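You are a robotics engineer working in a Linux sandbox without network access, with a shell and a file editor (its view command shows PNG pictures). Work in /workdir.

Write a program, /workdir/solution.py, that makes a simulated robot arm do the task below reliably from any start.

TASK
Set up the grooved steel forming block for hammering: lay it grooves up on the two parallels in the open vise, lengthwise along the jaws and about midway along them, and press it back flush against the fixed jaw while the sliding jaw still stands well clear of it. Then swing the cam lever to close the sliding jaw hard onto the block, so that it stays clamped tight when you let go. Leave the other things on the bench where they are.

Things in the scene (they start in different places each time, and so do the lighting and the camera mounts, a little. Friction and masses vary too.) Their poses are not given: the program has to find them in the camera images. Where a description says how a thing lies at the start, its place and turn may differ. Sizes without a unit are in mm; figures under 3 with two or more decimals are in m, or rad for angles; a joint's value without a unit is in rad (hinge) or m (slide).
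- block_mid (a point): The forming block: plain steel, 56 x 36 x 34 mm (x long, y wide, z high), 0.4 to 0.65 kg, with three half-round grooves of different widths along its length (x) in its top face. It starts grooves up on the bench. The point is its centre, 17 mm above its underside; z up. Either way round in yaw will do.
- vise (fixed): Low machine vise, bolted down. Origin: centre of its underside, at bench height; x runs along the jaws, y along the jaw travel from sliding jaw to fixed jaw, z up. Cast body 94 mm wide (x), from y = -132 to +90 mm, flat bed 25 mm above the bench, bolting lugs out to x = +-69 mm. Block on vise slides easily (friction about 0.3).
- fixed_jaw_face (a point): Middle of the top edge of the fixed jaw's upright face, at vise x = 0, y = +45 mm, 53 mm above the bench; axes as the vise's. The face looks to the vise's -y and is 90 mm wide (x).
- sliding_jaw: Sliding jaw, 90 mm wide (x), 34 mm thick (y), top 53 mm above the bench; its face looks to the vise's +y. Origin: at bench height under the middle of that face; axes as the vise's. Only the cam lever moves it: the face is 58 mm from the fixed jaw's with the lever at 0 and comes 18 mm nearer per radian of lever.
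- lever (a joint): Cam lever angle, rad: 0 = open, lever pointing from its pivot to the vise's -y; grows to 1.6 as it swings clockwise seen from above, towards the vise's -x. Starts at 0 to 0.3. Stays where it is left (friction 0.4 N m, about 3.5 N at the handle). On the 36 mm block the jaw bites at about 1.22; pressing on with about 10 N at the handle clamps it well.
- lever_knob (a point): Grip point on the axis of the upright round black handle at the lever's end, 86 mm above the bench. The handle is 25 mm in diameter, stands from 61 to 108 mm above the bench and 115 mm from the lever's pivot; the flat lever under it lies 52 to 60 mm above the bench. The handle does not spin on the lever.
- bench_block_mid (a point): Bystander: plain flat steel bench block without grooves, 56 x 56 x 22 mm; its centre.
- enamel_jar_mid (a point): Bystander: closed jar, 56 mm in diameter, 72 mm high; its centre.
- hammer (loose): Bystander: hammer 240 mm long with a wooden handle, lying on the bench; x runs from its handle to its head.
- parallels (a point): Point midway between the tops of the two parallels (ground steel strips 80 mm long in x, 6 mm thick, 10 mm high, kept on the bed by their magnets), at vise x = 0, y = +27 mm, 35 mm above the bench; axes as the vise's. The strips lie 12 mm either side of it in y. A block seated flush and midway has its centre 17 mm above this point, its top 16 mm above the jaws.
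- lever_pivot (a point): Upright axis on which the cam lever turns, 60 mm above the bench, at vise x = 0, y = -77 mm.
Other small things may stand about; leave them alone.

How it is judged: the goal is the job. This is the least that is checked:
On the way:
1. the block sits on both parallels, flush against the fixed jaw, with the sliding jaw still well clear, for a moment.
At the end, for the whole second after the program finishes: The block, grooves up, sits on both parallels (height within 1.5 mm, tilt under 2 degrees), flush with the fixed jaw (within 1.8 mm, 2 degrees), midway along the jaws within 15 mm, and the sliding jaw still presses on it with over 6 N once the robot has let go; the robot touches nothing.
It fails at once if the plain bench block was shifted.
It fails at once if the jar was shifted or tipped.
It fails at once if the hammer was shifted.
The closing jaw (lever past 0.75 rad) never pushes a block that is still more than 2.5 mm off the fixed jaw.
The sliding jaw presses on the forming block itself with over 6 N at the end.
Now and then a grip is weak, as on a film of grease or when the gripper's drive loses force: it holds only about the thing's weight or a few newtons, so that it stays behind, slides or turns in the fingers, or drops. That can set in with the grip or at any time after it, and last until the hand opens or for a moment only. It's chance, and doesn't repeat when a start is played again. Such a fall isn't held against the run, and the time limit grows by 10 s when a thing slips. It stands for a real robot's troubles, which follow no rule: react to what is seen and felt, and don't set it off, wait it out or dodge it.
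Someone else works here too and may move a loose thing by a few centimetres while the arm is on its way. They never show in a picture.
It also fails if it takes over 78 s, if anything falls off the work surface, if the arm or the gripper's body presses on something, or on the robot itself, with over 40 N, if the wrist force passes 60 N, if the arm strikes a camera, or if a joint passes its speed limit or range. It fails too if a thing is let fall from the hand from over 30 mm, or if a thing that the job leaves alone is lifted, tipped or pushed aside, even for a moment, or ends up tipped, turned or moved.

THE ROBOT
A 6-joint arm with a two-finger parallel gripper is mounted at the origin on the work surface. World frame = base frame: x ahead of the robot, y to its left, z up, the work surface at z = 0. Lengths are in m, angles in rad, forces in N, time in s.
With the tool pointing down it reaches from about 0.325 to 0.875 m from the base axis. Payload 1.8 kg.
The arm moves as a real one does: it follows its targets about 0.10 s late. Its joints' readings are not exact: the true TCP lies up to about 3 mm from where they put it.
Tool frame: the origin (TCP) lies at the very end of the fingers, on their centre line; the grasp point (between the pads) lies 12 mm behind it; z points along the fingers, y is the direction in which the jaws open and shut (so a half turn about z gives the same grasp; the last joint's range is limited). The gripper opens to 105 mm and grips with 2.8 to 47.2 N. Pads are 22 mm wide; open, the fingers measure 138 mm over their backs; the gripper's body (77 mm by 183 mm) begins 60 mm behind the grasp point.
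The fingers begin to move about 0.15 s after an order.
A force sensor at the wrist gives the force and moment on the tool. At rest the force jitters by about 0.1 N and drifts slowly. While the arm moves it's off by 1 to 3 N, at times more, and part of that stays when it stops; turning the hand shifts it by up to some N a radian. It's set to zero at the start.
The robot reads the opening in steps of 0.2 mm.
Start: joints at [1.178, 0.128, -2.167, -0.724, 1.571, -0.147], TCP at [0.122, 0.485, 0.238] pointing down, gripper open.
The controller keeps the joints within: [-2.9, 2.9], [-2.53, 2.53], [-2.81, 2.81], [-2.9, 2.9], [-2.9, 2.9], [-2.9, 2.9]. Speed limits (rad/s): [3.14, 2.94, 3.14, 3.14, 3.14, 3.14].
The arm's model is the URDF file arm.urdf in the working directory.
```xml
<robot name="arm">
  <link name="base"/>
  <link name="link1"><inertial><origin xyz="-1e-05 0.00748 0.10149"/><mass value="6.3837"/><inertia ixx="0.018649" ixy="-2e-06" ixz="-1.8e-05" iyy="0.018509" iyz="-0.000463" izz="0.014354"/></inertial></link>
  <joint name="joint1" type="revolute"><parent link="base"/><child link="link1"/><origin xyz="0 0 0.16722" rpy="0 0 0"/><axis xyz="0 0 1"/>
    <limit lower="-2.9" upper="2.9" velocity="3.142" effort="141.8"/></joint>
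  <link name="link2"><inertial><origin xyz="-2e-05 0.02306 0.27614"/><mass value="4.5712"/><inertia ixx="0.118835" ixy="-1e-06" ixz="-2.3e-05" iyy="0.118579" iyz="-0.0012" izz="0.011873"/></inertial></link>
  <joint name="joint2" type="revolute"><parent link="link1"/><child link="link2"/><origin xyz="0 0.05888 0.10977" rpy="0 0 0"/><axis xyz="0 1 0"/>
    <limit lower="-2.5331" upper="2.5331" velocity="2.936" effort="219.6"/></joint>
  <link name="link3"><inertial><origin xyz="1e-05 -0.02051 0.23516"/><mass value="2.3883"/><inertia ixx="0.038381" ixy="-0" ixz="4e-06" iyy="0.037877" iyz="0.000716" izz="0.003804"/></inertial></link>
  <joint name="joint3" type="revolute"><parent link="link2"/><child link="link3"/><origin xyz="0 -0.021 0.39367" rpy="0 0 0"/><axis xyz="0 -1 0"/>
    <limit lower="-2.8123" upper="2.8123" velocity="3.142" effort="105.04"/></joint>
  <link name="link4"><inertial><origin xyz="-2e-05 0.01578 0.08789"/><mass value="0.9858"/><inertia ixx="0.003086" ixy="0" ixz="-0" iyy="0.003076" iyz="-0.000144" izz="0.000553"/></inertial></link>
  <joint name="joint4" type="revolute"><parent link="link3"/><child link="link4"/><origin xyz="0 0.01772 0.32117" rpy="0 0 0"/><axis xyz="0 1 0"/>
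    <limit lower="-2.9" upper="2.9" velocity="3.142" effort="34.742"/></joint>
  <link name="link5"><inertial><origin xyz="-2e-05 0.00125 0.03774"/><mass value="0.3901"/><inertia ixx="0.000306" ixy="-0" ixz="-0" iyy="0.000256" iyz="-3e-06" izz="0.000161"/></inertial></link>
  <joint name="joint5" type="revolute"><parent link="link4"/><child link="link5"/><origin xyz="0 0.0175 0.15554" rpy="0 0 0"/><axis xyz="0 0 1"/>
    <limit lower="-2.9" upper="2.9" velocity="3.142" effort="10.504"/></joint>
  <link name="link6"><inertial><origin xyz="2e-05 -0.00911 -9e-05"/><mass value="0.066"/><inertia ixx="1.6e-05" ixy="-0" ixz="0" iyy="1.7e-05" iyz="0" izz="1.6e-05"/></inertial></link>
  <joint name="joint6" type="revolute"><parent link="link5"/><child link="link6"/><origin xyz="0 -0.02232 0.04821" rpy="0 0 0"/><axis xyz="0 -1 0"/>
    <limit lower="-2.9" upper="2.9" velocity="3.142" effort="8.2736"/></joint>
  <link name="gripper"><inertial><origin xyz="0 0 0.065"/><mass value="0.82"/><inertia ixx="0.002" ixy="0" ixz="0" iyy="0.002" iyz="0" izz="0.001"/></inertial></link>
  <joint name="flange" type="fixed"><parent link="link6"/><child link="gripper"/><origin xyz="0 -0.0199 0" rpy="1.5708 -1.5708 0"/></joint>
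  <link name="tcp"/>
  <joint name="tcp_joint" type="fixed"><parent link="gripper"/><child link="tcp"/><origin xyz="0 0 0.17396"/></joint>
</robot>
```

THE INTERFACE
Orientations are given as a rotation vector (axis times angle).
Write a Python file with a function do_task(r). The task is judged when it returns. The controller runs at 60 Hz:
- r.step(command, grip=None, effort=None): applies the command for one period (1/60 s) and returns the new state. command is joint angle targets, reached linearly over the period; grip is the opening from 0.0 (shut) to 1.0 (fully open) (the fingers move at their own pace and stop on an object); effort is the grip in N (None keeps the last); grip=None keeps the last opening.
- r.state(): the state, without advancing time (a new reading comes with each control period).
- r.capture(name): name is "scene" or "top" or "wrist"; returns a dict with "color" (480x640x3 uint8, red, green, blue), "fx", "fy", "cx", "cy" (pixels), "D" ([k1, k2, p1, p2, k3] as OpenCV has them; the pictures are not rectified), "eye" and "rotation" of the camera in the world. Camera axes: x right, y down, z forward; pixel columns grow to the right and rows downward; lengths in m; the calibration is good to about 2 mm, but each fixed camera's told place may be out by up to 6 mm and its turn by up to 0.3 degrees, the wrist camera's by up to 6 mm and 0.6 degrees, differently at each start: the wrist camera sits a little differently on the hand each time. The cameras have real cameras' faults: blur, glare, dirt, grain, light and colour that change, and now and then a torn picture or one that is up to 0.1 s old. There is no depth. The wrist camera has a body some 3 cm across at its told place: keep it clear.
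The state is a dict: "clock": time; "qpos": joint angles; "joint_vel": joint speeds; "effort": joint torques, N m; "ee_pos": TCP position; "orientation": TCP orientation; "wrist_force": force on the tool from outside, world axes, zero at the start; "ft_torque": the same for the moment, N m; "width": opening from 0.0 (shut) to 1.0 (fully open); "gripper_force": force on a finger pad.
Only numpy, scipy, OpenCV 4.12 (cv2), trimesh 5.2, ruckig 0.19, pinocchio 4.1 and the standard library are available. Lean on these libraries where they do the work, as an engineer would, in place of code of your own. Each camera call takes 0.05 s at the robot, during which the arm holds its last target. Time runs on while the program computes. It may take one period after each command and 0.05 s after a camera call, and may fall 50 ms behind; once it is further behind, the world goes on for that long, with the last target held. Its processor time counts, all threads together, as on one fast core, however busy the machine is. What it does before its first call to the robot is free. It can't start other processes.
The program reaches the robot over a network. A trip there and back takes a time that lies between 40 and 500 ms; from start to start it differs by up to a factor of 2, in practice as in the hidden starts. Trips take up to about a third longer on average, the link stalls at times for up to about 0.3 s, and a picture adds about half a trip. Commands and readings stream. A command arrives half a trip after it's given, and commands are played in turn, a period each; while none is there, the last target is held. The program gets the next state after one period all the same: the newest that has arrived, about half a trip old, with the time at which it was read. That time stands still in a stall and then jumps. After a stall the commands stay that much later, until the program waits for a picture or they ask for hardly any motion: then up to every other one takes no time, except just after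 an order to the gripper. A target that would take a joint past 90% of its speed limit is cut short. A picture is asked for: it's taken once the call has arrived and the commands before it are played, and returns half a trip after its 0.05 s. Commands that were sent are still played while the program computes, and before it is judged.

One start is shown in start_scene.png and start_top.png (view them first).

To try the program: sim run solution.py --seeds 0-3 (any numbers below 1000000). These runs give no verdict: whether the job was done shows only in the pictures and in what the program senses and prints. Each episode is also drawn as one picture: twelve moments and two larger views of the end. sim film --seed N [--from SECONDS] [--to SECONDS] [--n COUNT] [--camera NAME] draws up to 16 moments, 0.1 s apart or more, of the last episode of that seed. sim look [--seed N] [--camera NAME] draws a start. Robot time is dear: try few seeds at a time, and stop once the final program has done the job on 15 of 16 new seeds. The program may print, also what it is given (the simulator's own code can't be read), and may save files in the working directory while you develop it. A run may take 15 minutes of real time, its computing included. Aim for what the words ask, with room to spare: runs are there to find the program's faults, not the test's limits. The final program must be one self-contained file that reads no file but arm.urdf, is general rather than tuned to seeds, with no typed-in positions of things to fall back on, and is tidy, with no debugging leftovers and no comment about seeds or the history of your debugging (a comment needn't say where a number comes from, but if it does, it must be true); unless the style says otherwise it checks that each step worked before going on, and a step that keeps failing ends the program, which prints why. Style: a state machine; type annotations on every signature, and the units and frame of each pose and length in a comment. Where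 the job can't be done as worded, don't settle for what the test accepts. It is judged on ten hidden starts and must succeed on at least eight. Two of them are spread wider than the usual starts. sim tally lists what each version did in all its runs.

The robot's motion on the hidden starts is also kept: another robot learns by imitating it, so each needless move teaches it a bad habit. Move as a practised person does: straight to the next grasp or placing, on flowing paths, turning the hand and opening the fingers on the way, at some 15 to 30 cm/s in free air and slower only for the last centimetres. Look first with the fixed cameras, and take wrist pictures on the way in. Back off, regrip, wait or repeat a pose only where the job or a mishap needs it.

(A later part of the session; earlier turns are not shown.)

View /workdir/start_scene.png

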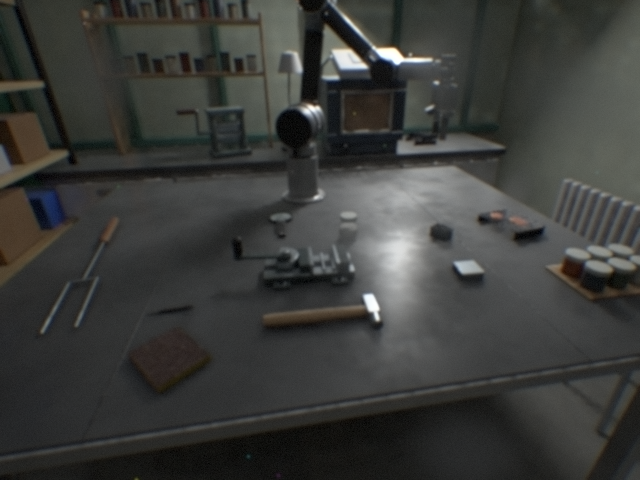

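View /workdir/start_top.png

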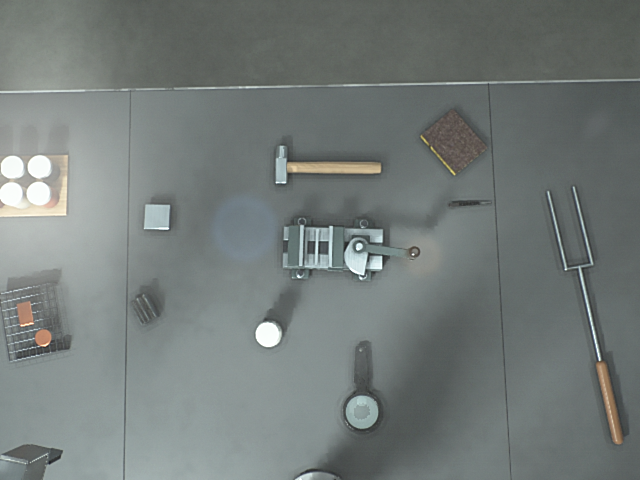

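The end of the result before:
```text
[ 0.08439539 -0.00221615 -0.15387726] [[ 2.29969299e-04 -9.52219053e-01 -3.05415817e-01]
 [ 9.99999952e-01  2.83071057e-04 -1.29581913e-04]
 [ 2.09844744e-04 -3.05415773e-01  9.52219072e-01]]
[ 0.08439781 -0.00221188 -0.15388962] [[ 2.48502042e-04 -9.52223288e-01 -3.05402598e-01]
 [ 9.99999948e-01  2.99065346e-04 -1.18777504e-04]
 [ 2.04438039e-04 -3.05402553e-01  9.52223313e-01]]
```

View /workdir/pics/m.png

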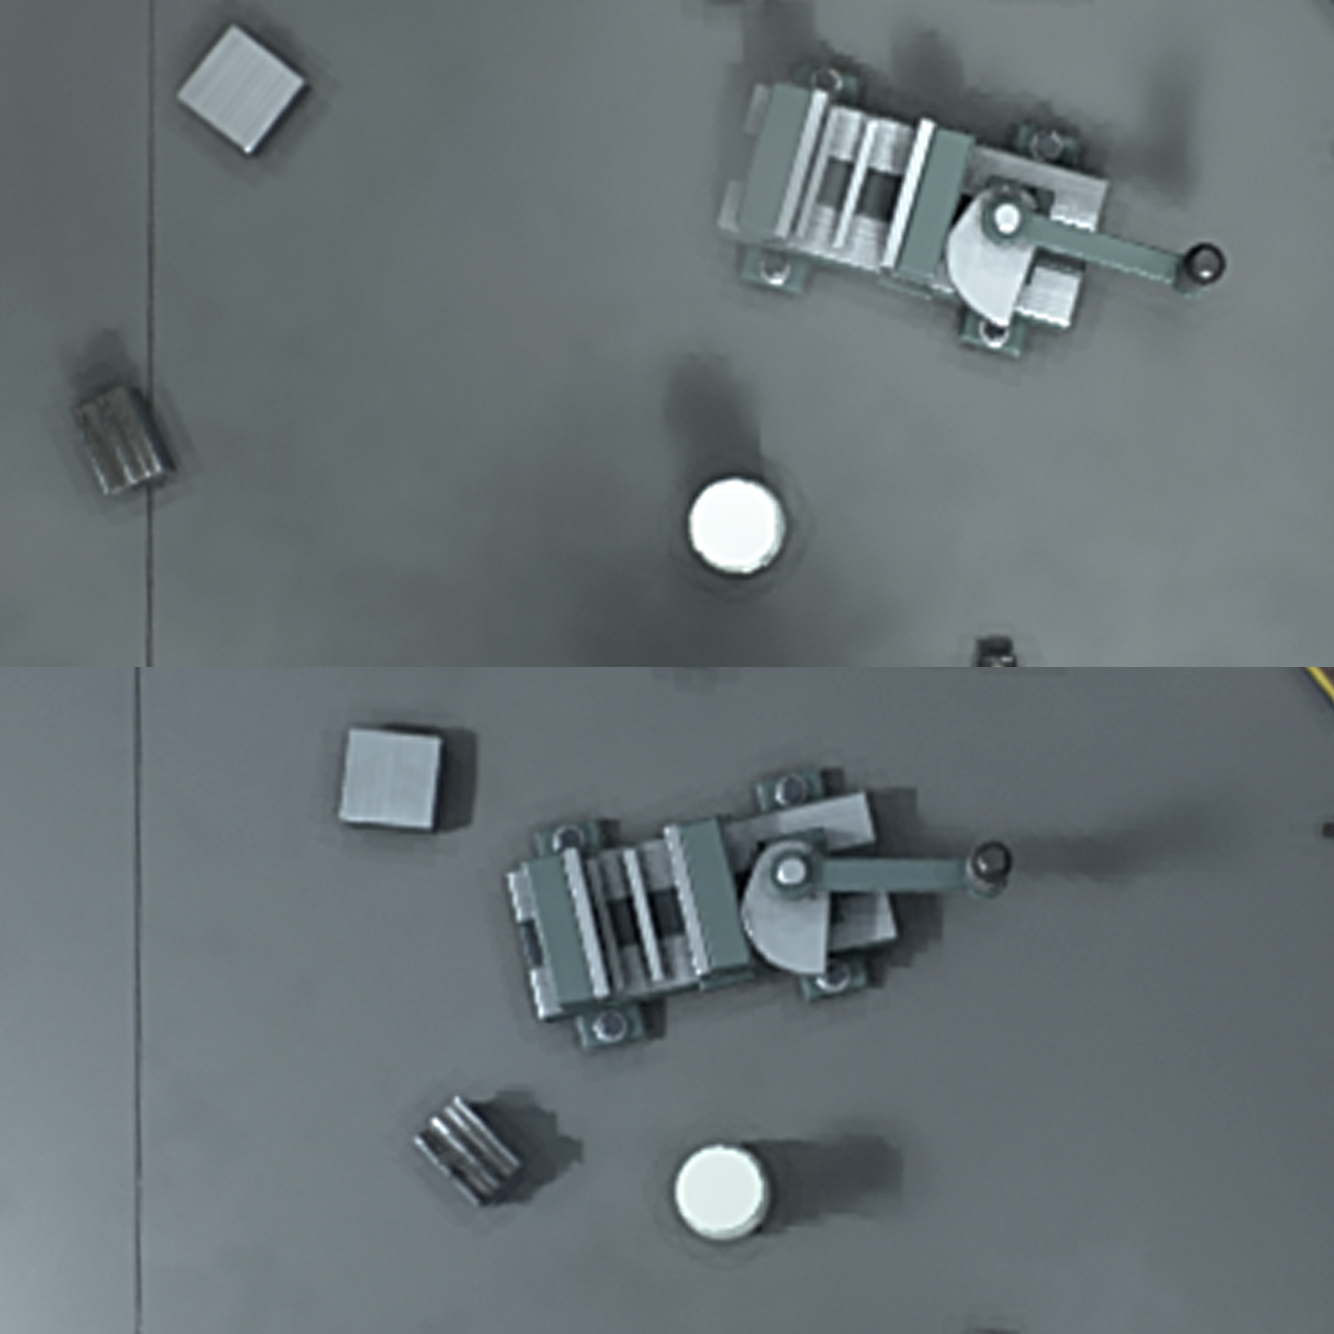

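```bash
cd /workdir; cat > dev/probe.py <<'E'
import numpy as np, pickle, os, pinocchio as pin
from scipy.spatial.transform import Rotation as Ro
M=pin.buildModelFromUrdf('arm.urdf');D=M.createData();F=M.getFrameId('tcp')
def ik(p,q):
    T=pin.SE3(Ro.from_euler('z',p[3]).as_matrix()@np.diag([1,-1,-1.]),p[:3].copy())
    for _ in range(5):
        pin.framesForwardKinematics(M,D,q); e=pin.log6(D.oMf[F].inverse()*T).vector
        q=q+np.linalg.solve(pin.computeFrameJacobian(M,D,q,F),e)
    return q
def do_task(r):
    s=r.state(); q=s['qpos'].copy(); R=Ro.from_rotvec(s['orientation']).as_matrix()
    cur=np.r_[s['ee_pos'],np.arctan2(R[1,0],R[0,0])]
    top=r.capture('top'); out=[('top',s,top)]; log=[]
    seed=0 if top['eye'][0]>0.39 else 1
    b,by,v,vy=[((.486,.428),21,(.651,.017),-16.4),((.46,.218),43,(.598,.145),12)][seed]
    def go(p,T,g=None):
        nonlocal q,cur
        p=np.array(p,float);n=int(T*60)
        for i in range(1,n+1):
            u=i/n;u=u**3*(10-15*u+6*u*u); c=cur+(p-cur)*u;q=ik(c,q); s=r.step(q,g); log.append((c,s))
        cur=p
        for i in range(15): s=r.step(q); log.append((cur,s))
    def pic(n):
        c=r.capture('wrist'); out.append((n,r.state(),c))
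    pic('start')
    y=np.radians(by+90)
    go([*b,.12,y],1.8,.8);pic('b12')
    go([*b,.07,y],.6);pic('b07')
    go([*b,.14,y],.6)
    y=np.radians(vy+90)
    v=np.array(v)-0.024*np.array([np.cos(y),np.sin(y)])
    go([*v,.14,y],2,.55);pic('v14')
    go([*v,.09,y],.6);pic('v09')
    go([*v,.14,y],.6,0.)
    v=v-0.2*np.array([np.cos(y),np.sin(y)])
    go([*v,.14,y],1.5,.55);pic('k14')
    go([*v,.14,y],.5,0.);pic('k14c')
    pickle.dump((out,log),open(f'/workdir/data/p{seed}.pkl','wb'))
E
sim run dev/probe.py --seeds 0-1; python3 -c "
import cv2,numpy as np,pickle
for k in (0,1):
  o,l=pickle.load(open(f'data/p{k}.pkl','rb'))
  im=[c['color'][...,::-1] for n,s,c in o[2:]]
  cv2.imwrite(f'pics/m{k}.png',np.vstack([np.hstack(im[i:i+2]) for i in (0,2,4)]))
"
```

View /workdir/pics/m0.png

View /workdir/pics/m1.png

```text
seed 0: ran (12.74 s)
  peaks (forces smoothed over 0.04 s; joint_speed as a share of its limit): {'wrist_N': 1.38, 'joint_speed': 0.39}
seed 1: ran (12.92 s)
  peaks (forces smoothed over 0.04 s; joint_speed as a share of its limit): {'wrist_N': 1.19, 'joint_speed': 0.64}
seed 0 drawn, picture: /workdir/pics/film_4_0.png
seed 1 drawn, picture: /workdir/pics/film_4_1.png
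2 run
```

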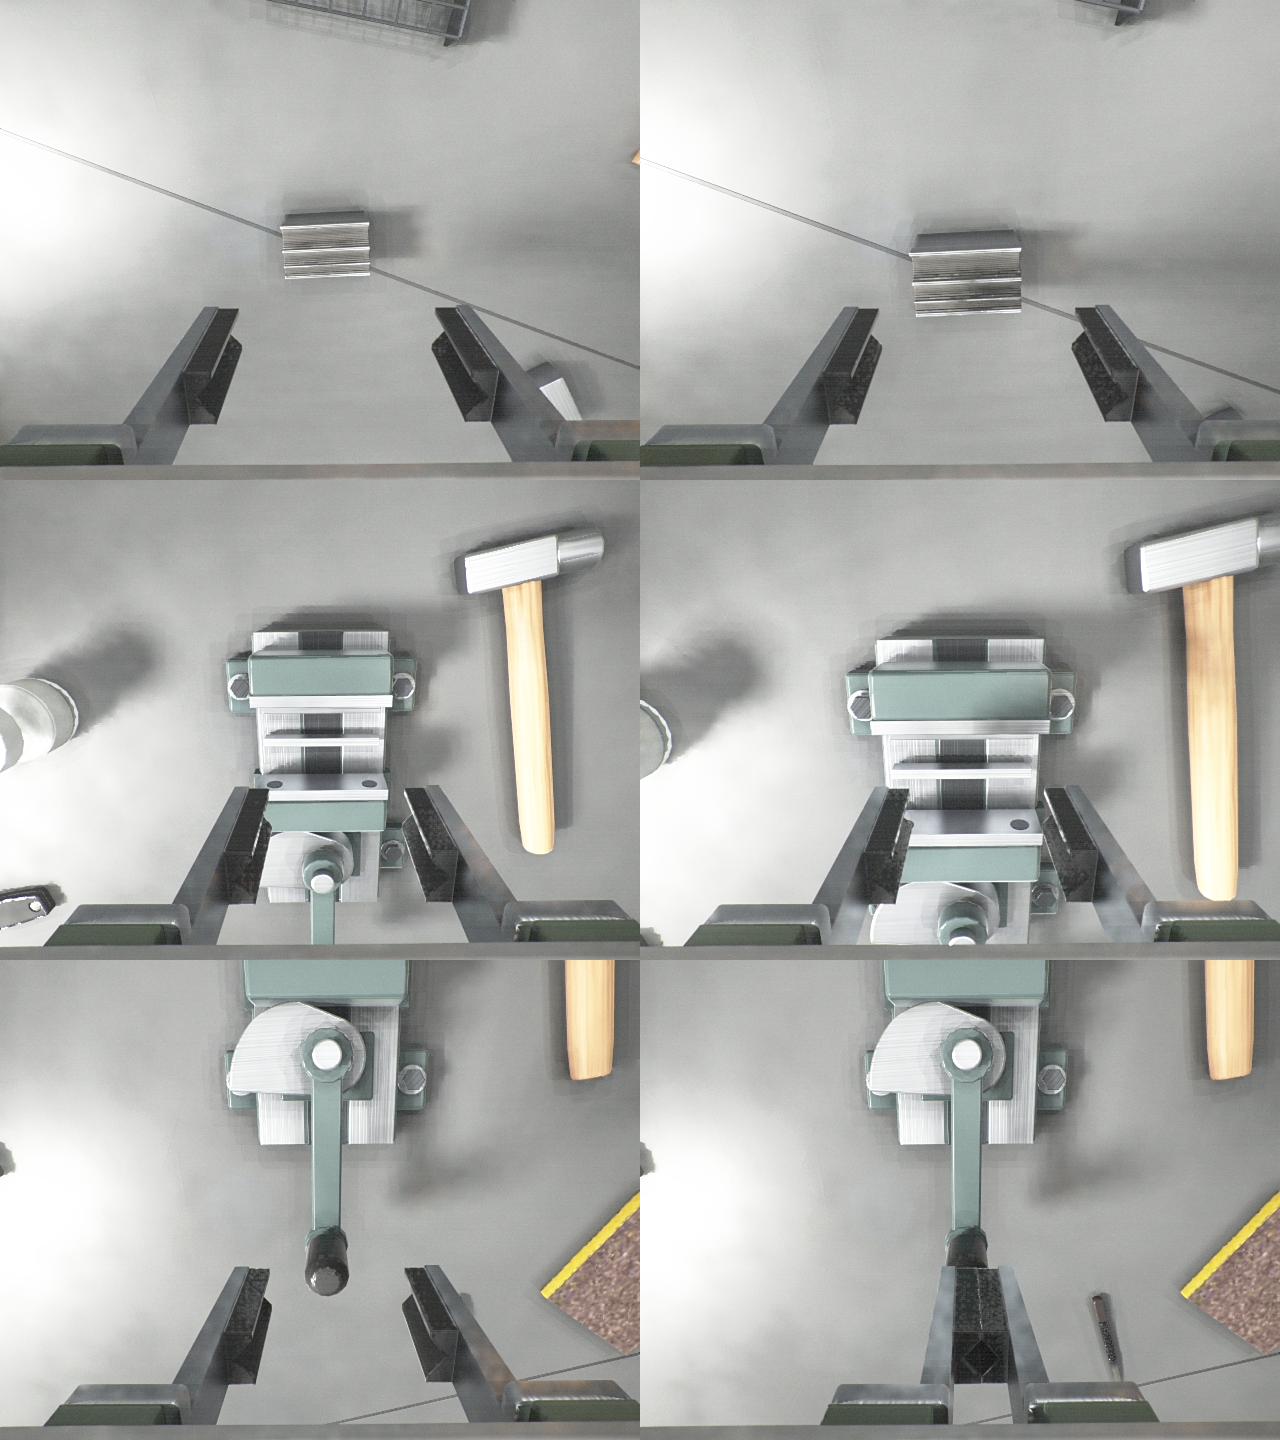

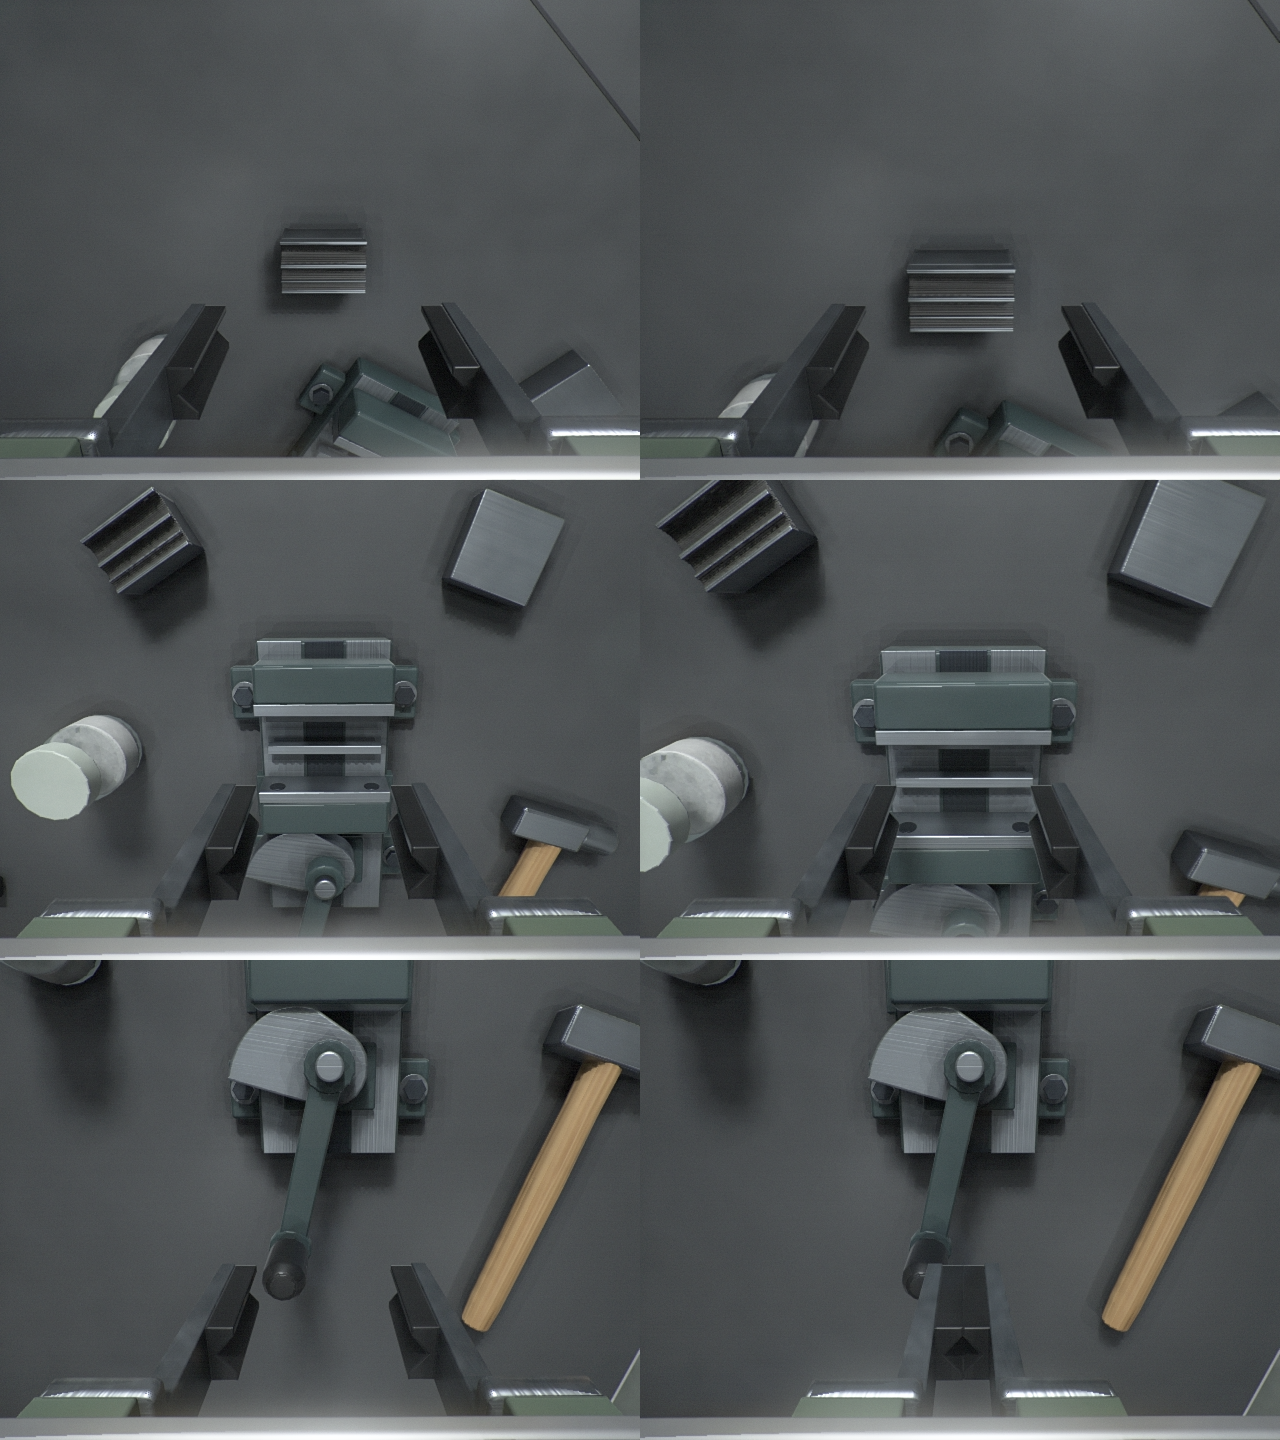

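```bash
cd /workdir; cat > dev/z2.py <<'E'
import cv2,numpy as np,pickle
P=[pickle.load(open(f'data/p{k}.pkl','rb'))[0] for k in (0,1)]
def crop(im,x0,y0,x1,y1,k,g=1):
    c=im[y0:y1,x0:x1,::-1].astype(float)/255
    c=(c**g*255).astype('u1')
    c=cv2.resize(c,None,fx=k,fy=k,interpolation=cv2.INTER_CUBIC)
    for x in range((x0+19)//20*20,x1,20): cv2.putText(c,str(x),(int((x-x0+.5)*k),20),0,.4,(0,255,255));cv2.line(c,(int((x-x0+.5)*k),0),(int((x-x0+.5)*k),10),(0,255,255))
    for y in range((y0+19)//20*20,y1,20): cv2.putText(c,str(y),(10,int((y-y0+.5)*k)),0,.4,(0,255,255));cv2.line(c,(0,int((y-y0+.5)*k)),(10,int((y-y0+.5)*k)),(0,255,255))
    return c
if __name__=='__main__':
  cv2.imwrite('pics/m0.png',np.vstack([crop(P[k][3][2]['color'],100,220,560,480,3,[.8,.55][k]) for k in (0,1)]))
  cv2.imwrite('pics/m1.png',np.vstack([crop(P[k][5][2]['color'],190,140,460,400,3,[1,.7][k]) for k in (0,1)]))
E
python3 dev/z2.py
```

View /workdir/pics/m0.png

View /workdir/pics/m1.png

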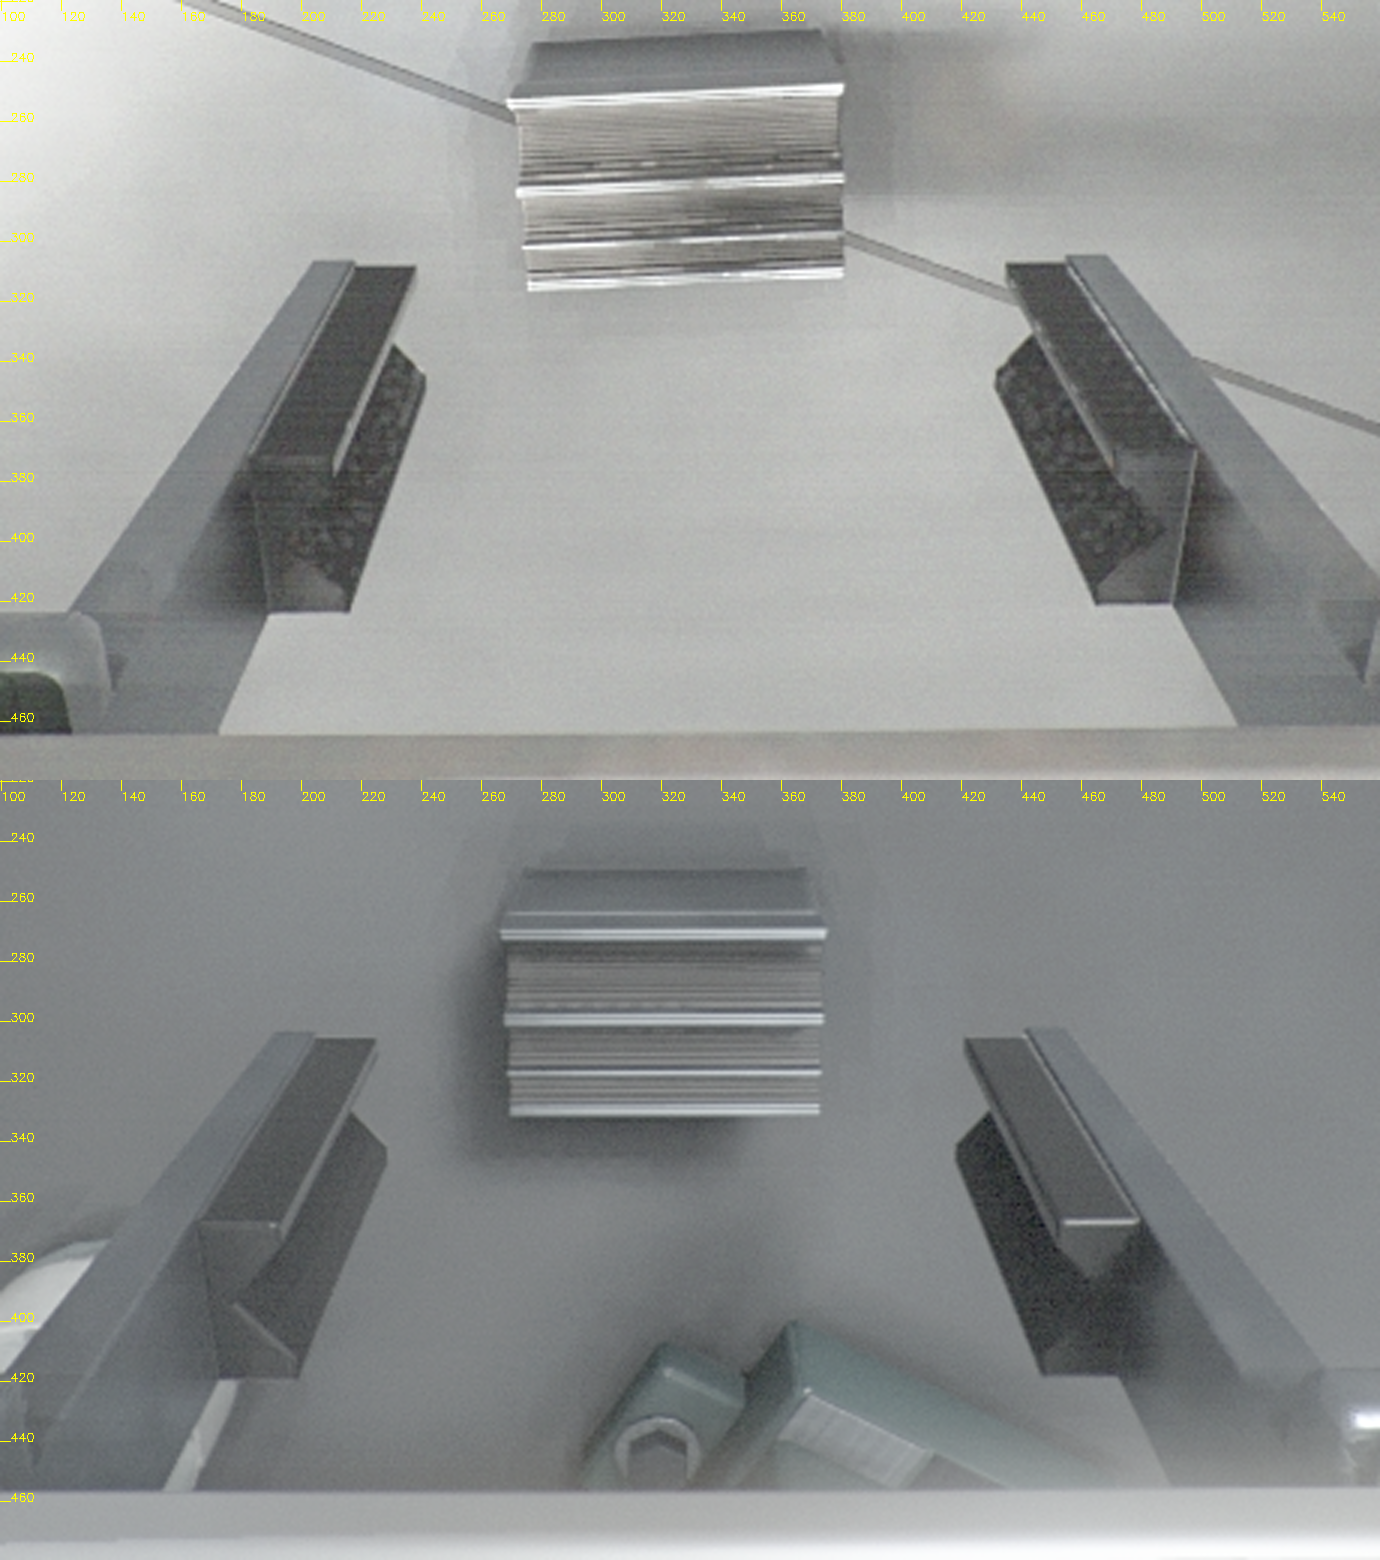

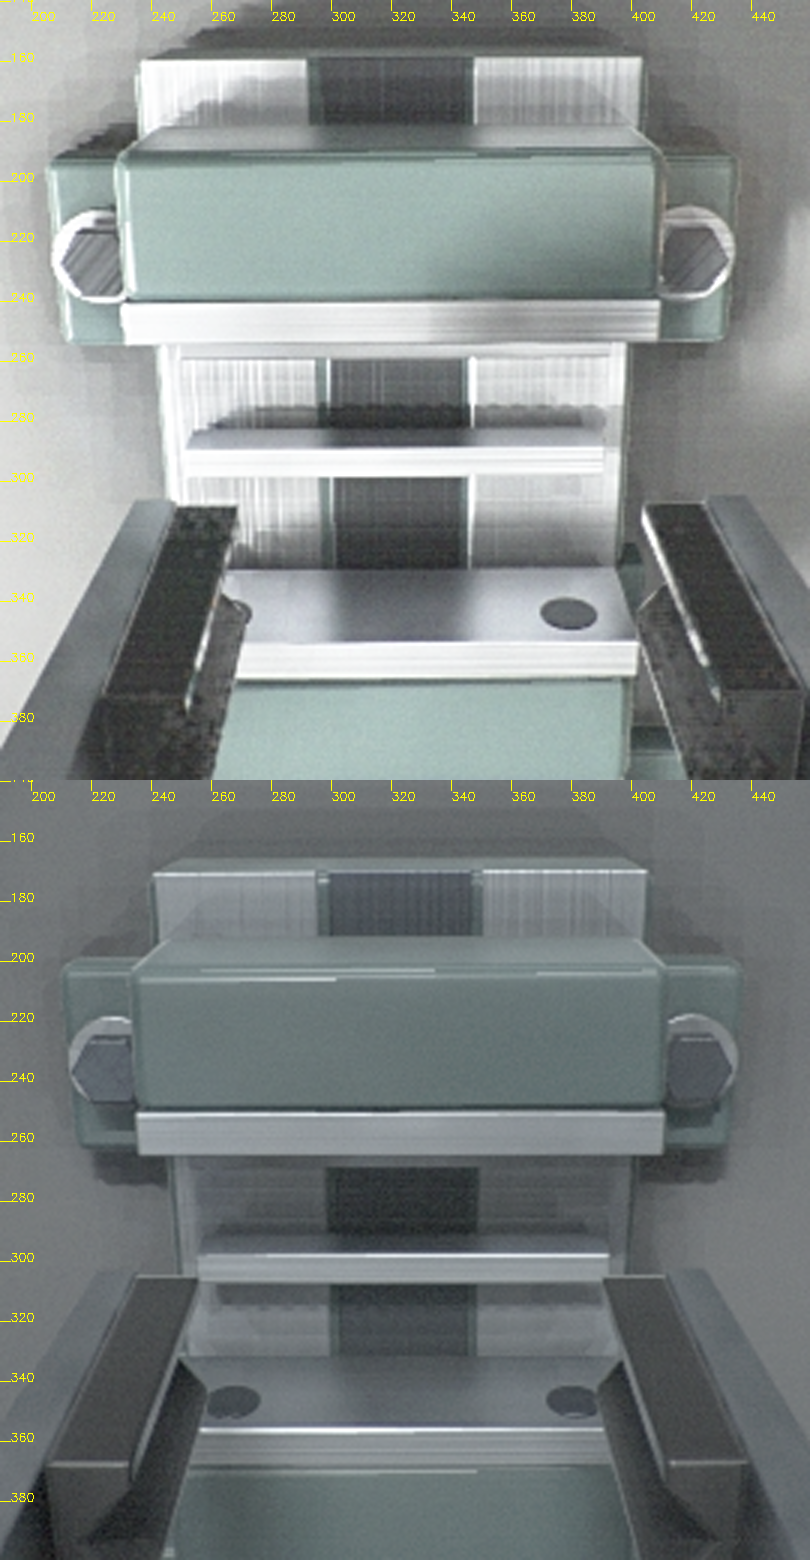

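```bash
cd /workdir; cat > dev/ba.py <<'E'
import cv2,numpy as np,pickle
from scipy.spatial.transform import Rotation as Ro
from scipy.optimize import least_squares
np.set_printoptions(precision=2,suppress=True,linewidth=160)
P=[pickle.load(open(f'data/p{k}.pkl','rb'))[0] for k in (0,1)]
c=P[0][3][2];K=np.array([[c['fx'],0,c['cx']],[0,c['fy'],c['cy']],[0,0,1]]);D=np.array(c['D'])
for p in P:
  for n,s,c in p[1:]:
    R=Ro.from_rotvec(s['orientation']);e=R.inv().apply(c['eye']-s['ee_pos'])*1e3;Rc=(R.inv()*Ro.from_rotvec(c['rotation']))
    print(n,e,np.degrees(Rc.as_rotvec()),s['width']*105,s['ee_pos']*1e3)
obs=[[(238.3,308.5),(435,307.5),(241.5,346),(431.5,344),(211,372.5),(471,370.5),(216,423.5),(465,421),(189,424),(490.5,421),(218,308.5),(455,307.5)],
 [(225.3,306),(421,306),(228.5,345),(417.8,344),(192.5,367),(453,366.5),(199,419.3),(446.7,418),(172.5,419.3),(473,418),(204.5,306),(441.5,306)]]
def cam(x): return e+x[:3],Rc*Ro.from_rotvec(np.radians(x[3:6]))
def proj(X,x):
    ee,R=cam(x);return cv2.projectPoints(R.inv().apply(X-ee),np.zeros(3),np.zeros(3),K,D)[0][:,0]
def model(m):
    L,t,hw,z0,dy=m;h=42+dy
    return np.array([(a,s*b,z) for a,b,z in [(hw,h,z0),(-hw,h,z0),(hw,h,-L),(-hw,h,-L),(-hw,h+t,-L),(hw,h+t,z0)] for s in(-1,1)])
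def res(x):
    return np.r_[np.concatenate([(proj(model(x[12:]),x[6*k:6*k+6])-obs[k]).ravel()/.5 for k in (0,1)]),x[:12]/np.tile([3,3,3,.3,.3,.3],2),(x[14]-11)/.5,x[15]/.2,x[16]/.3]
r=least_squares(res,np.r_[np.zeros(12),40,8,11,0,0]);print(r.x,r.fun*.5)
def back(uv,x,axis,val,T=None):
    ee,R=cam(x);d=R.apply(np.r_[cv2.undistortPoints(np.array([[uv]],float),K,D)[0,0],1])
    if T is not None:
        Rt=Ro.from_rotvec(T['orientation']);ee=Rt.apply(ee)+T['ee_pos']*1e3;d=Rt.apply(d)
    return ee+d*(val-ee[axis])/d[axis]
x0,x1=r.x[:6],r.x[6:12]
print('finger');
for uv in [(204,306.5),(469,305),(122,424),(560,412),(217,306.5)]: print(back(uv,x0,2,0),back(uv,x0,0,12))
for uv in [(189,424),(172.5,464),(512,462)]: print(back(uv,x0,0,-12),back(uv,x0,1,np.sign(uv[0]-320)*50.5))
for uv in [(100,464.5),(330,464),(560,461.5)]: print(back(uv,x0,2,-72),back(uv,x0,0,38.5))
for uv in [(100,457),(330,456.5),(560,455)]: print(back(uv,x1,2,-72),back(uv,x1,0,38.5))
def frame(pts,k,i,a,b,org):
    x=r.x[6*k:6*k+6]
    W=np.array([back(p[:2],x,2,p[2],P[k][i][1]) for p in pts]);u=W[b]-W[a];u[2]=0;u/=np.linalg.norm(u);v=np.cross([0,0,1],u)
    o=(W[a]+W[b])/2;print('o',o,np.degrees(np.arctan2(u[1],u[0])))
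    for p,w in zip(pts,W):print(p,np.array([(w-o)@u,(w-o)@v+org]))
print('block')
frame([(266.7,269.5,34),(375,269,34),(269.7,331.5,34),(373,330.7,34),(320,272.5,34),(320,297.5,34),(320,300.5,34),(320,316,34),(320,318,34),(320,328,34),(274,250,0),(368,249.5,0)],1,3,0,1,18)
frame([(268.7,252.7,34),(380.7,247.3,34),(275.5,317,34),(380.7,312,34),(277,234.5,0),(373,230,0)],0,3,0,1,18)
print('vise')
frame([(235.5,265.3,53),(410.7,265,53),(235.5,250.5,53),(234,205,53),(411,205,53),(240.5,171,25),(405,170,25),(295,171,25),(350,171,25),(299,280,25),(349,280,25),(256,298,35),(392.5,298,35),(320,307.5,35),(320,269,35),(320,356.5,53),(320,369,53),(210.5,201,12),(436.5,200,12),(216,263,12),(246,192.5,25),(247,280,25),(400,280,25)],1,5,0,1,45)
frame([(230.5,254.3,53),(409.3,253.5,53),(230.5,240.5,53),(228,191,53),(410,191,53),(236,159.5,25),(403.5,158.5,25),(250,289.5,35),(390.5,289,35),(320,298.5,35),(320,354,53),(320,366,53),(205.5,193,12),(435,192,12),(211,254,12)],0,5,0,1,45)
from z2 import crop
cv2.imwrite('pics/m1.png',np.hstack([crop(P[k][6][2]['color'],215,0,440,350,3,[1,.7][k]) for k in (0,1)]))
E
python3 dev/ba.py
```

View /workdir/pics/m1.png

```text
start [  84.4    -2.21 -153.9 ] [-13.95 -13.96  89.2 ] 105.00298974943053 [121.43 484.44 237.57]
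b12 [  84.49   -2.4  -154.13] [-13.96 -13.94  89.19] 83.96113325740318 [485.7  428.38 121.  ]
b07 [  84.46   -1.98 -154.12] [-13.96 -13.94  89.2 ] 83.96113325740318 [485.78 427.79  67.84]
v14 [  84.38   -2.27 -153.83] [-13.95 -13.97  89.2 ] 57.76195899772209 [644.2   -5.94 140.35]
v09 [  84.44   -1.98 -154.12] [-13.96 -13.94  89.2 ] 57.76195899772209 [644.01  -5.92  87.88]
k14 [  84.39   -2.22 -153.83] [-13.94 -13.97  89.2 ] 57.76195899772209 [ 587.56 -197.85  139.81]
k14c [  84.4    -2.21 -153.9 ] [-13.95 -13.96  89.2 ] 0.41258542141230065 [ 587.57 -197.87  139.83]
start [  84.4    -2.21 -153.9 ] [-13.95 -13.96  89.2 ] 105.00298974943053 [121.43 484.44 237.58]
b12 [  84.69   -2.4  -154.12] [-13.96 -13.96  89.18] 83.96113325740318 [459.32 218.37 120.48]
b07 [  84.21   -1.83 -154.16] [-14.02 -13.94  89.2 ] 83.96113325740318 [460.07 217.98  68.3 ]
v14 [  84.41   -2.21 -153.88] [-13.95 -13.96  89.2 ] 57.76195899772209 [602.97 121.57 140.09]
v09 [  84.36   -1.93 -154.12] [-13.97 -13.95  89.2 ] 57.76195899772209 [602.81 121.57  88.05]
k14 [  84.4    -2.21 -153.9 ] [-13.95 -13.96  89.2 ] 57.76195899772209 [644.51 -74.12 139.94]
k14c [  84.4    -2.22 -153.88] [-13.95 -13.96  89.2 ] 0.41258542141230065 [644.53 -74.12 139.95]
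[ 3.94 -2.68  2.74 -0.35  0.37  0.34  1.48  2.88  0.88  0.4   0.42  0.1  45.2   8.94  9.95 -0.02  0.1 ] [ 0.34 -0.59 -0.48 -0.91  0.62  1.87 -0.78  2.5  -1.15  0.87  0.62  0.85 -0.05 -0.68 -0.24 -0.23  0.59 -1.16  0.46 -0.61 -0.08 -0.54  0.11 -1.12  0.21 -0.37
 -0.32 -0.77  0.62  0.84 -0.47  1.38 -0.31  1.42  0.1   1.21 -0.38 -0.78  0.41 -0.31 -0.19 -0.87  0.29 -0.59  0.39 -0.41 -0.27 -0.89  0.66 -0.45  0.46 -0.58
  0.62  0.57  0.25  0.48  0.15  0.66  0.7   0.16 -1.05 -0.04  0.17]
finger
[ 10.66 -57.     0.  ] [ 12.   -56.1   -2.62]
[10.53 57.04  0.  ] [12.   55.87 -2.85]
[ -52.52 -103.63    0.  ] [ 12.   -58.41 -69.23]
[-47.38 107.78   0.  ] [ 12.    58.48 -66.12]
[ 10.64 -51.38   0.  ] [ 12.   -50.57  -2.64]
[-12.   -52.04 -43.52] [ -8.72 -50.5  -47.04]
[-12.   -51.75 -59.85] [ -9.32 -50.5  -62.29]
[-12.    51.69 -60.15] [ -9.89  50.5  -62.07]
[  1.31 -64.69 -72.  ] [  38.5   -39.14 -105.81]
[  1.12  -3.93 -72.  ] [  38.5    -4.35 -105.92]
[  1.07  57.1  -72.  ] [  38.5    30.51 -105.94]
[  1.35 -58.91 -72.  ] [  38.5   -32.73 -107.6 ]
[  1.49   1.97 -72.  ] [  38.5     1.4  -107.52]
[  1.38  63.14 -72.  ] [  38.5    35.7  -107.58]
block
o [449.89 226.91  34.  ] 43.228493223994285
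(266.7, 269.5, 34) [-27.67  18.  ]
(375, 269, 34) [27.67 18.  ]
(269.7, 331.5, 34) [-27.9  -17.85]
(373, 330.7, 34) [ 27.81 -17.65]
(320, 272.5, 34) [-0.44 16.23]
(320, 297.5, 34) [-0.57  2.19]
(320, 300.5, 34) [-0.59  0.46]
(320, 316, 34) [-0.68 -8.61]
(320, 318, 34) [-0.69 -9.8 ]
(320, 328, 34) [ -0.75 -15.82]
(274, 250, 0) [-28.21  17.28]
(368, 249.5, 0) [27.63 17.32]
o [472.21 448.64  34.  ] 23.635368014571615
(268.7, 252.7, 34) [-27.98  18.  ]
(380.7, 247.3, 34) [27.98 18.  ]
(275.5, 317, 34) [-27.91 -18.22]
(380.7, 312, 34) [ 27.76 -18.12]
(277, 234.5, 0) [-27.88  17.2 ]
(373, 230, 0) [28.04 17.09]
vise
o [599.38 136.57  53.  ] 12.073948403295487
(235.5, 265.3, 53) [-44.86  45.  ]
(410.7, 265, 53) [44.86 45.  ]
(235.5, 250.5, 53) [-44.29  52.99]
(234, 205, 53) [-43.39  76.43]
(411, 205, 53) [43.05 76.28]
(240.5, 171, 25) [-45.21  89.56]
(405, 170, 25) [44.76 89.96]
(295, 171, 25) [-15.36  89.44]
(350, 171, 25) [14.68 89.39]
(299, 280, 25) [-14.57  25.15]
(349, 280, 25) [15.15 25.09]
(256, 298, 35) [-38.89  18.12]
(392.5, 298, 35) [39.79 17.97]
(320, 307.5, 35) [-2.04 12.05]
(320, 269, 35) [-1.88 35.99]
(320, 356.5, 53) [-1.94 -9.05]
(320, 369, 53) [ -2.  -17.2]
(210.5, 201, 12) [-67.04  70.4 ]
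(436.5, 200, 12) [67.14 70.78]
(216, 263, 12) [-67.07  31.18]
(246, 192.5, 25) [-42.89  77.67]
(247, 280, 25) [-45.55  25.17]
(400, 280, 25) [45.53 24.99]
o [642.9   17.22  53.  ] -16.39825607259092
(230.5, 254.3, 53) [-45.08  45.  ]
(409.3, 253.5, 53) [45.08 45.  ]
(230.5, 240.5, 53) [-44.49  52.31]
(228, 191, 53) [-43.73  77.24]
(410, 191, 53) [43.48 76.83]
(236, 159.5, 25) [-45.13  89.18]
(403.5, 158.5, 25) [44.98 89.3 ]
(250, 289.5, 35) [-40.33  17.18]
(390.5, 289, 35) [39.74 17.11]
(320, 298.5, 35) [-0.48 11.37]
(320, 354, 53) [ -0.49 -13.71]
(320, 366, 53) [ -0.57 -21.55]
(205.5, 193, 12) [-67.44  68.6 ]
(435, 192, 12) [67.12 68.57]
(211, 254, 12) [-67.79  30.58]
```

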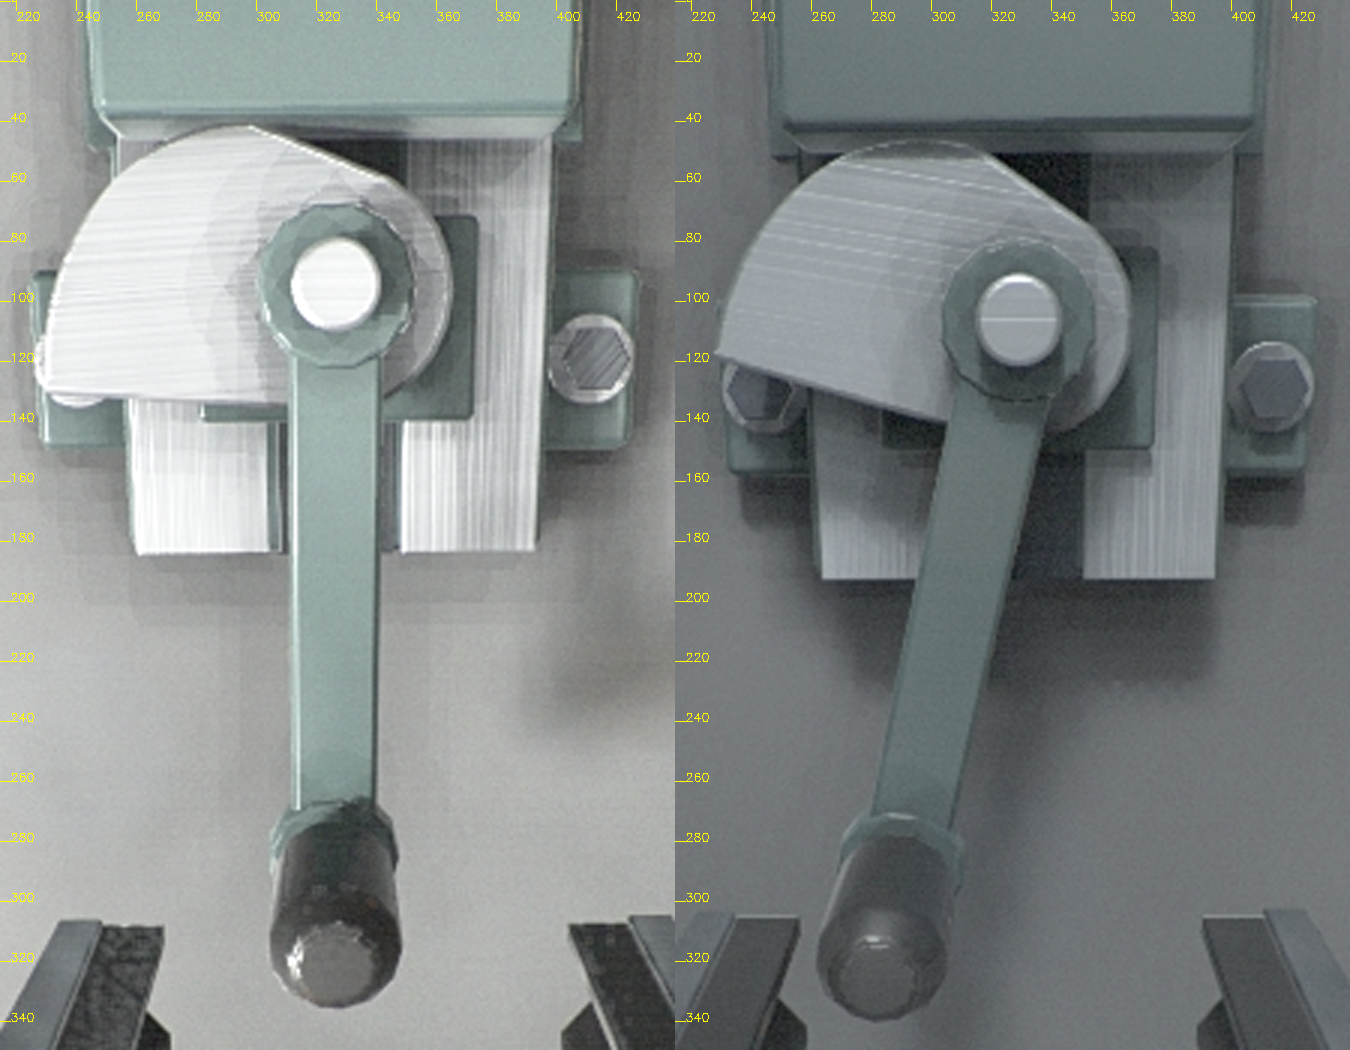

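```bash
cd /workdir; python3 -c "
import pickle,numpy as np
np.set_printoptions(precision=2,suppress=True,linewidth=160)
o,l=pickle.load(open('data/p0.pkl','rb'))
for c,s in l[90:260:4]: print(round(s['clock'],3),c[:3]*1e3,(s['ee_pos']-c[:3])*1e3,s['wrist_force'],round(s['width']*105,1))
"
mkdir -p tops; time (for s in $(seq 10 105); do f=$(sim look --seed $s --camera top | awk '{print $2}'); mv $f tops/$s.png; done); sim tally
```

```text
1.783 [474.93 429.71 123.57] [-37.23   4.37  10.65] [-3.24  0.86 -0.96] 84.0
1.85 [480.73 428.82 121.7 ] [-28.39   3.47   8.47] [ 0.09 -0.57 -0.91] 84.0
1.917 [484.15 428.29 120.6 ] [-19.97   2.63   6.49] [ 0.31 -0.19  0.35] 84.0
1.983 [485.66 428.05 120.11] [-12.93   1.66   4.38] [-0.94 -0.53 -0.12] 84.0
2.05 [486. 428. 120.] [-7.5   0.75  2.49] [ 0.06  0.03 -0.12] 84.0
2.117 [486. 428. 120.] [-3.7   0.35  1.45] [-1.64 -0.25  0.31] 84.0
2.183 [486. 428. 120.] [-1.68  0.27  1.06] [-1.72  0.17 -0.4 ] 84.0
2.25 [486. 428. 120.] [-0.92  0.29  1.02] [-1.57  0.05  0.03] 84.0
2.317 [486. 428. 120.] [-0.63  0.39  1.19] [-1.79  0.33  0.19] 84.0
2.533 [486.   428.   119.42] [-0.22  0.27  1.26] [-2.2  -0.15 -0.03] 84.0
2.6 [486.   428.   116.18] [-0.18  0.17  4.21] [-1.58 -0.19 -0.14] 84.0
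2.667 [486.   428.   109.51] [-0.16  0.08 10.49] [-1.46 -0.03  0.07] 84.0
2.733 [486.   428.   100.17] [-0.49 -0.23 17.89] [-0.91  0.47 -0.35] 84.0
2.8 [486.   428.    89.83] [ 0.12  0.19 24.54] [-0.84 -0.16 -0.31] 84.0
2.867 [486.   428.    80.49] [ 1.91  1.42 27.95] [-1.25 -0.79  1.21] 84.0
2.933 [486.   428.    73.82] [ 2.92  2.09 25.22] [-1.13  0.69  0.5 ] 84.0
3.0 [486.   428.    70.58] [ 3.05  2.13 17.65] [-2.2  -1.92  0.57] 84.0
3.067 [486. 428.  70.] [2.16 1.48 8.05] [-1.35  0.73 -0.27] 84.0
3.133 [486. 428.  70.] [0.96 0.62 0.87] [-1.66 -0.19 -0.98] 84.0
3.2 [486. 428.  70.] [ 0.28  0.14 -1.89] [-1.71 -0.46 -0.74] 84.0
3.267 [486. 428.  70.] [ 0.39  0.24 -1.66] [-1.23 -0.09  0.28] 84.0
3.492 [486.   428.    70.01] [-0.26 -0.21 -2.19] [-1.63  0.15  0.05] 84.0
3.558 [486.   428.    71.51] [-0.38 -0.31 -3.81] [-1.6  -0.13  0.04] 84.0
3.625 [486.   428.    77.25] [-0.48 -0.37 -9.61] [-1.68 -0.02 -0.39] 84.0
3.692 [486.   428.    87.69] [ -0.31  -0.27 -19.08] [-1.72 -0.47 -0.67] 84.0
3.758 [486.   428.   101.36] [  0.46   0.27 -28.62] [-0.58  0.01  0.44] 84.0
3.825 [486.   428.   115.74] [ -0.5   -0.39 -36.48] [-0.09 -0.39 -0.88] 84.0
3.892 [486.   428.   128.06] [ -1.47  -1.07 -37.82] [-0.78 -0.01 -1.8 ] 84.0
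3.958 [486.   428.   136.24] [ -2.66  -1.89 -32.49] [-2.13  0.72 -0.96] 84.0
4.025 [486.   428.   139.64] [ -2.79  -1.99 -21.35] [-2.36  1.07  0.38] 84.0
4.092 [486. 428. 140.] [-1.9  -1.38 -8.78] [-1.11 -0.89  1.24] 84.0
4.158 [486. 428. 140.] [-1.22 -0.89 -0.81] [-1.28 -1.82  0.53] 84.0
4.225 [486. 428. 140.] [-0.82 -0.62  1.52] [-1.17 -0.27  0.71] 84.0
4.292 [486. 428. 140.] [-0.94 -0.71  1.28] [-1.44 -0.08 -0.36] 84.0
4.358 [486.01 427.98 140.  ] [-0.68 -0.5   1.58] [-1.47 -0.16 -0.71] 84.0
4.425 [486.18 427.5  140.  ] [-0.49  0.24  1.98] [-1.76 -0.08 -0.45] 84.0
4.492 [486.81 425.79 140.  ] [-0.86  2.13  2.27] [-1.41  0.11 -0.39] 84.0
4.558 [488.09 422.26 140.  ] [-2.07  5.72  2.11] [-1.17  0.3  -0.35] 83.8
4.625 [490.21 416.45 140.  ] [-3.69 10.78  1.59] [-1.45 -0.19 -0.29] 76.3
4.692 [493.27 408.07 140.  ] [-5.   17.16  1.58] [-2.25 -0.57  0.33] 65.0
4.758 [497.32 396.96 140.  ] [-6.49 24.24  0.98] [-1.57  0.04  1.27] 59.6
4.825 [502.38 383.07 140.  ] [-10.21  30.17  -2.67] [-1.2   0.52 -1.6 ] 58.2
4.892 [508.43 366.48 140.  ] [-13.7   36.32  -4.97] [-1.32  0.03  0.21] 57.8
version 1, dev/grab.py: 2 runs, on seeds 0-1; peak wrist force 0 N, highest fall 0 mm, largest shift of a thing to be left alone 0 mm
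version 2, dev/probe.py: 2 runs, on seeds 0-1; peak wrist force 1 N, highest fall 0 mm, largest shift of a thing to be left alone 0 mm
The program as it stands hasn't run.

real	2m35.373s
user	0m2.465s
sys	0m0.603s
```

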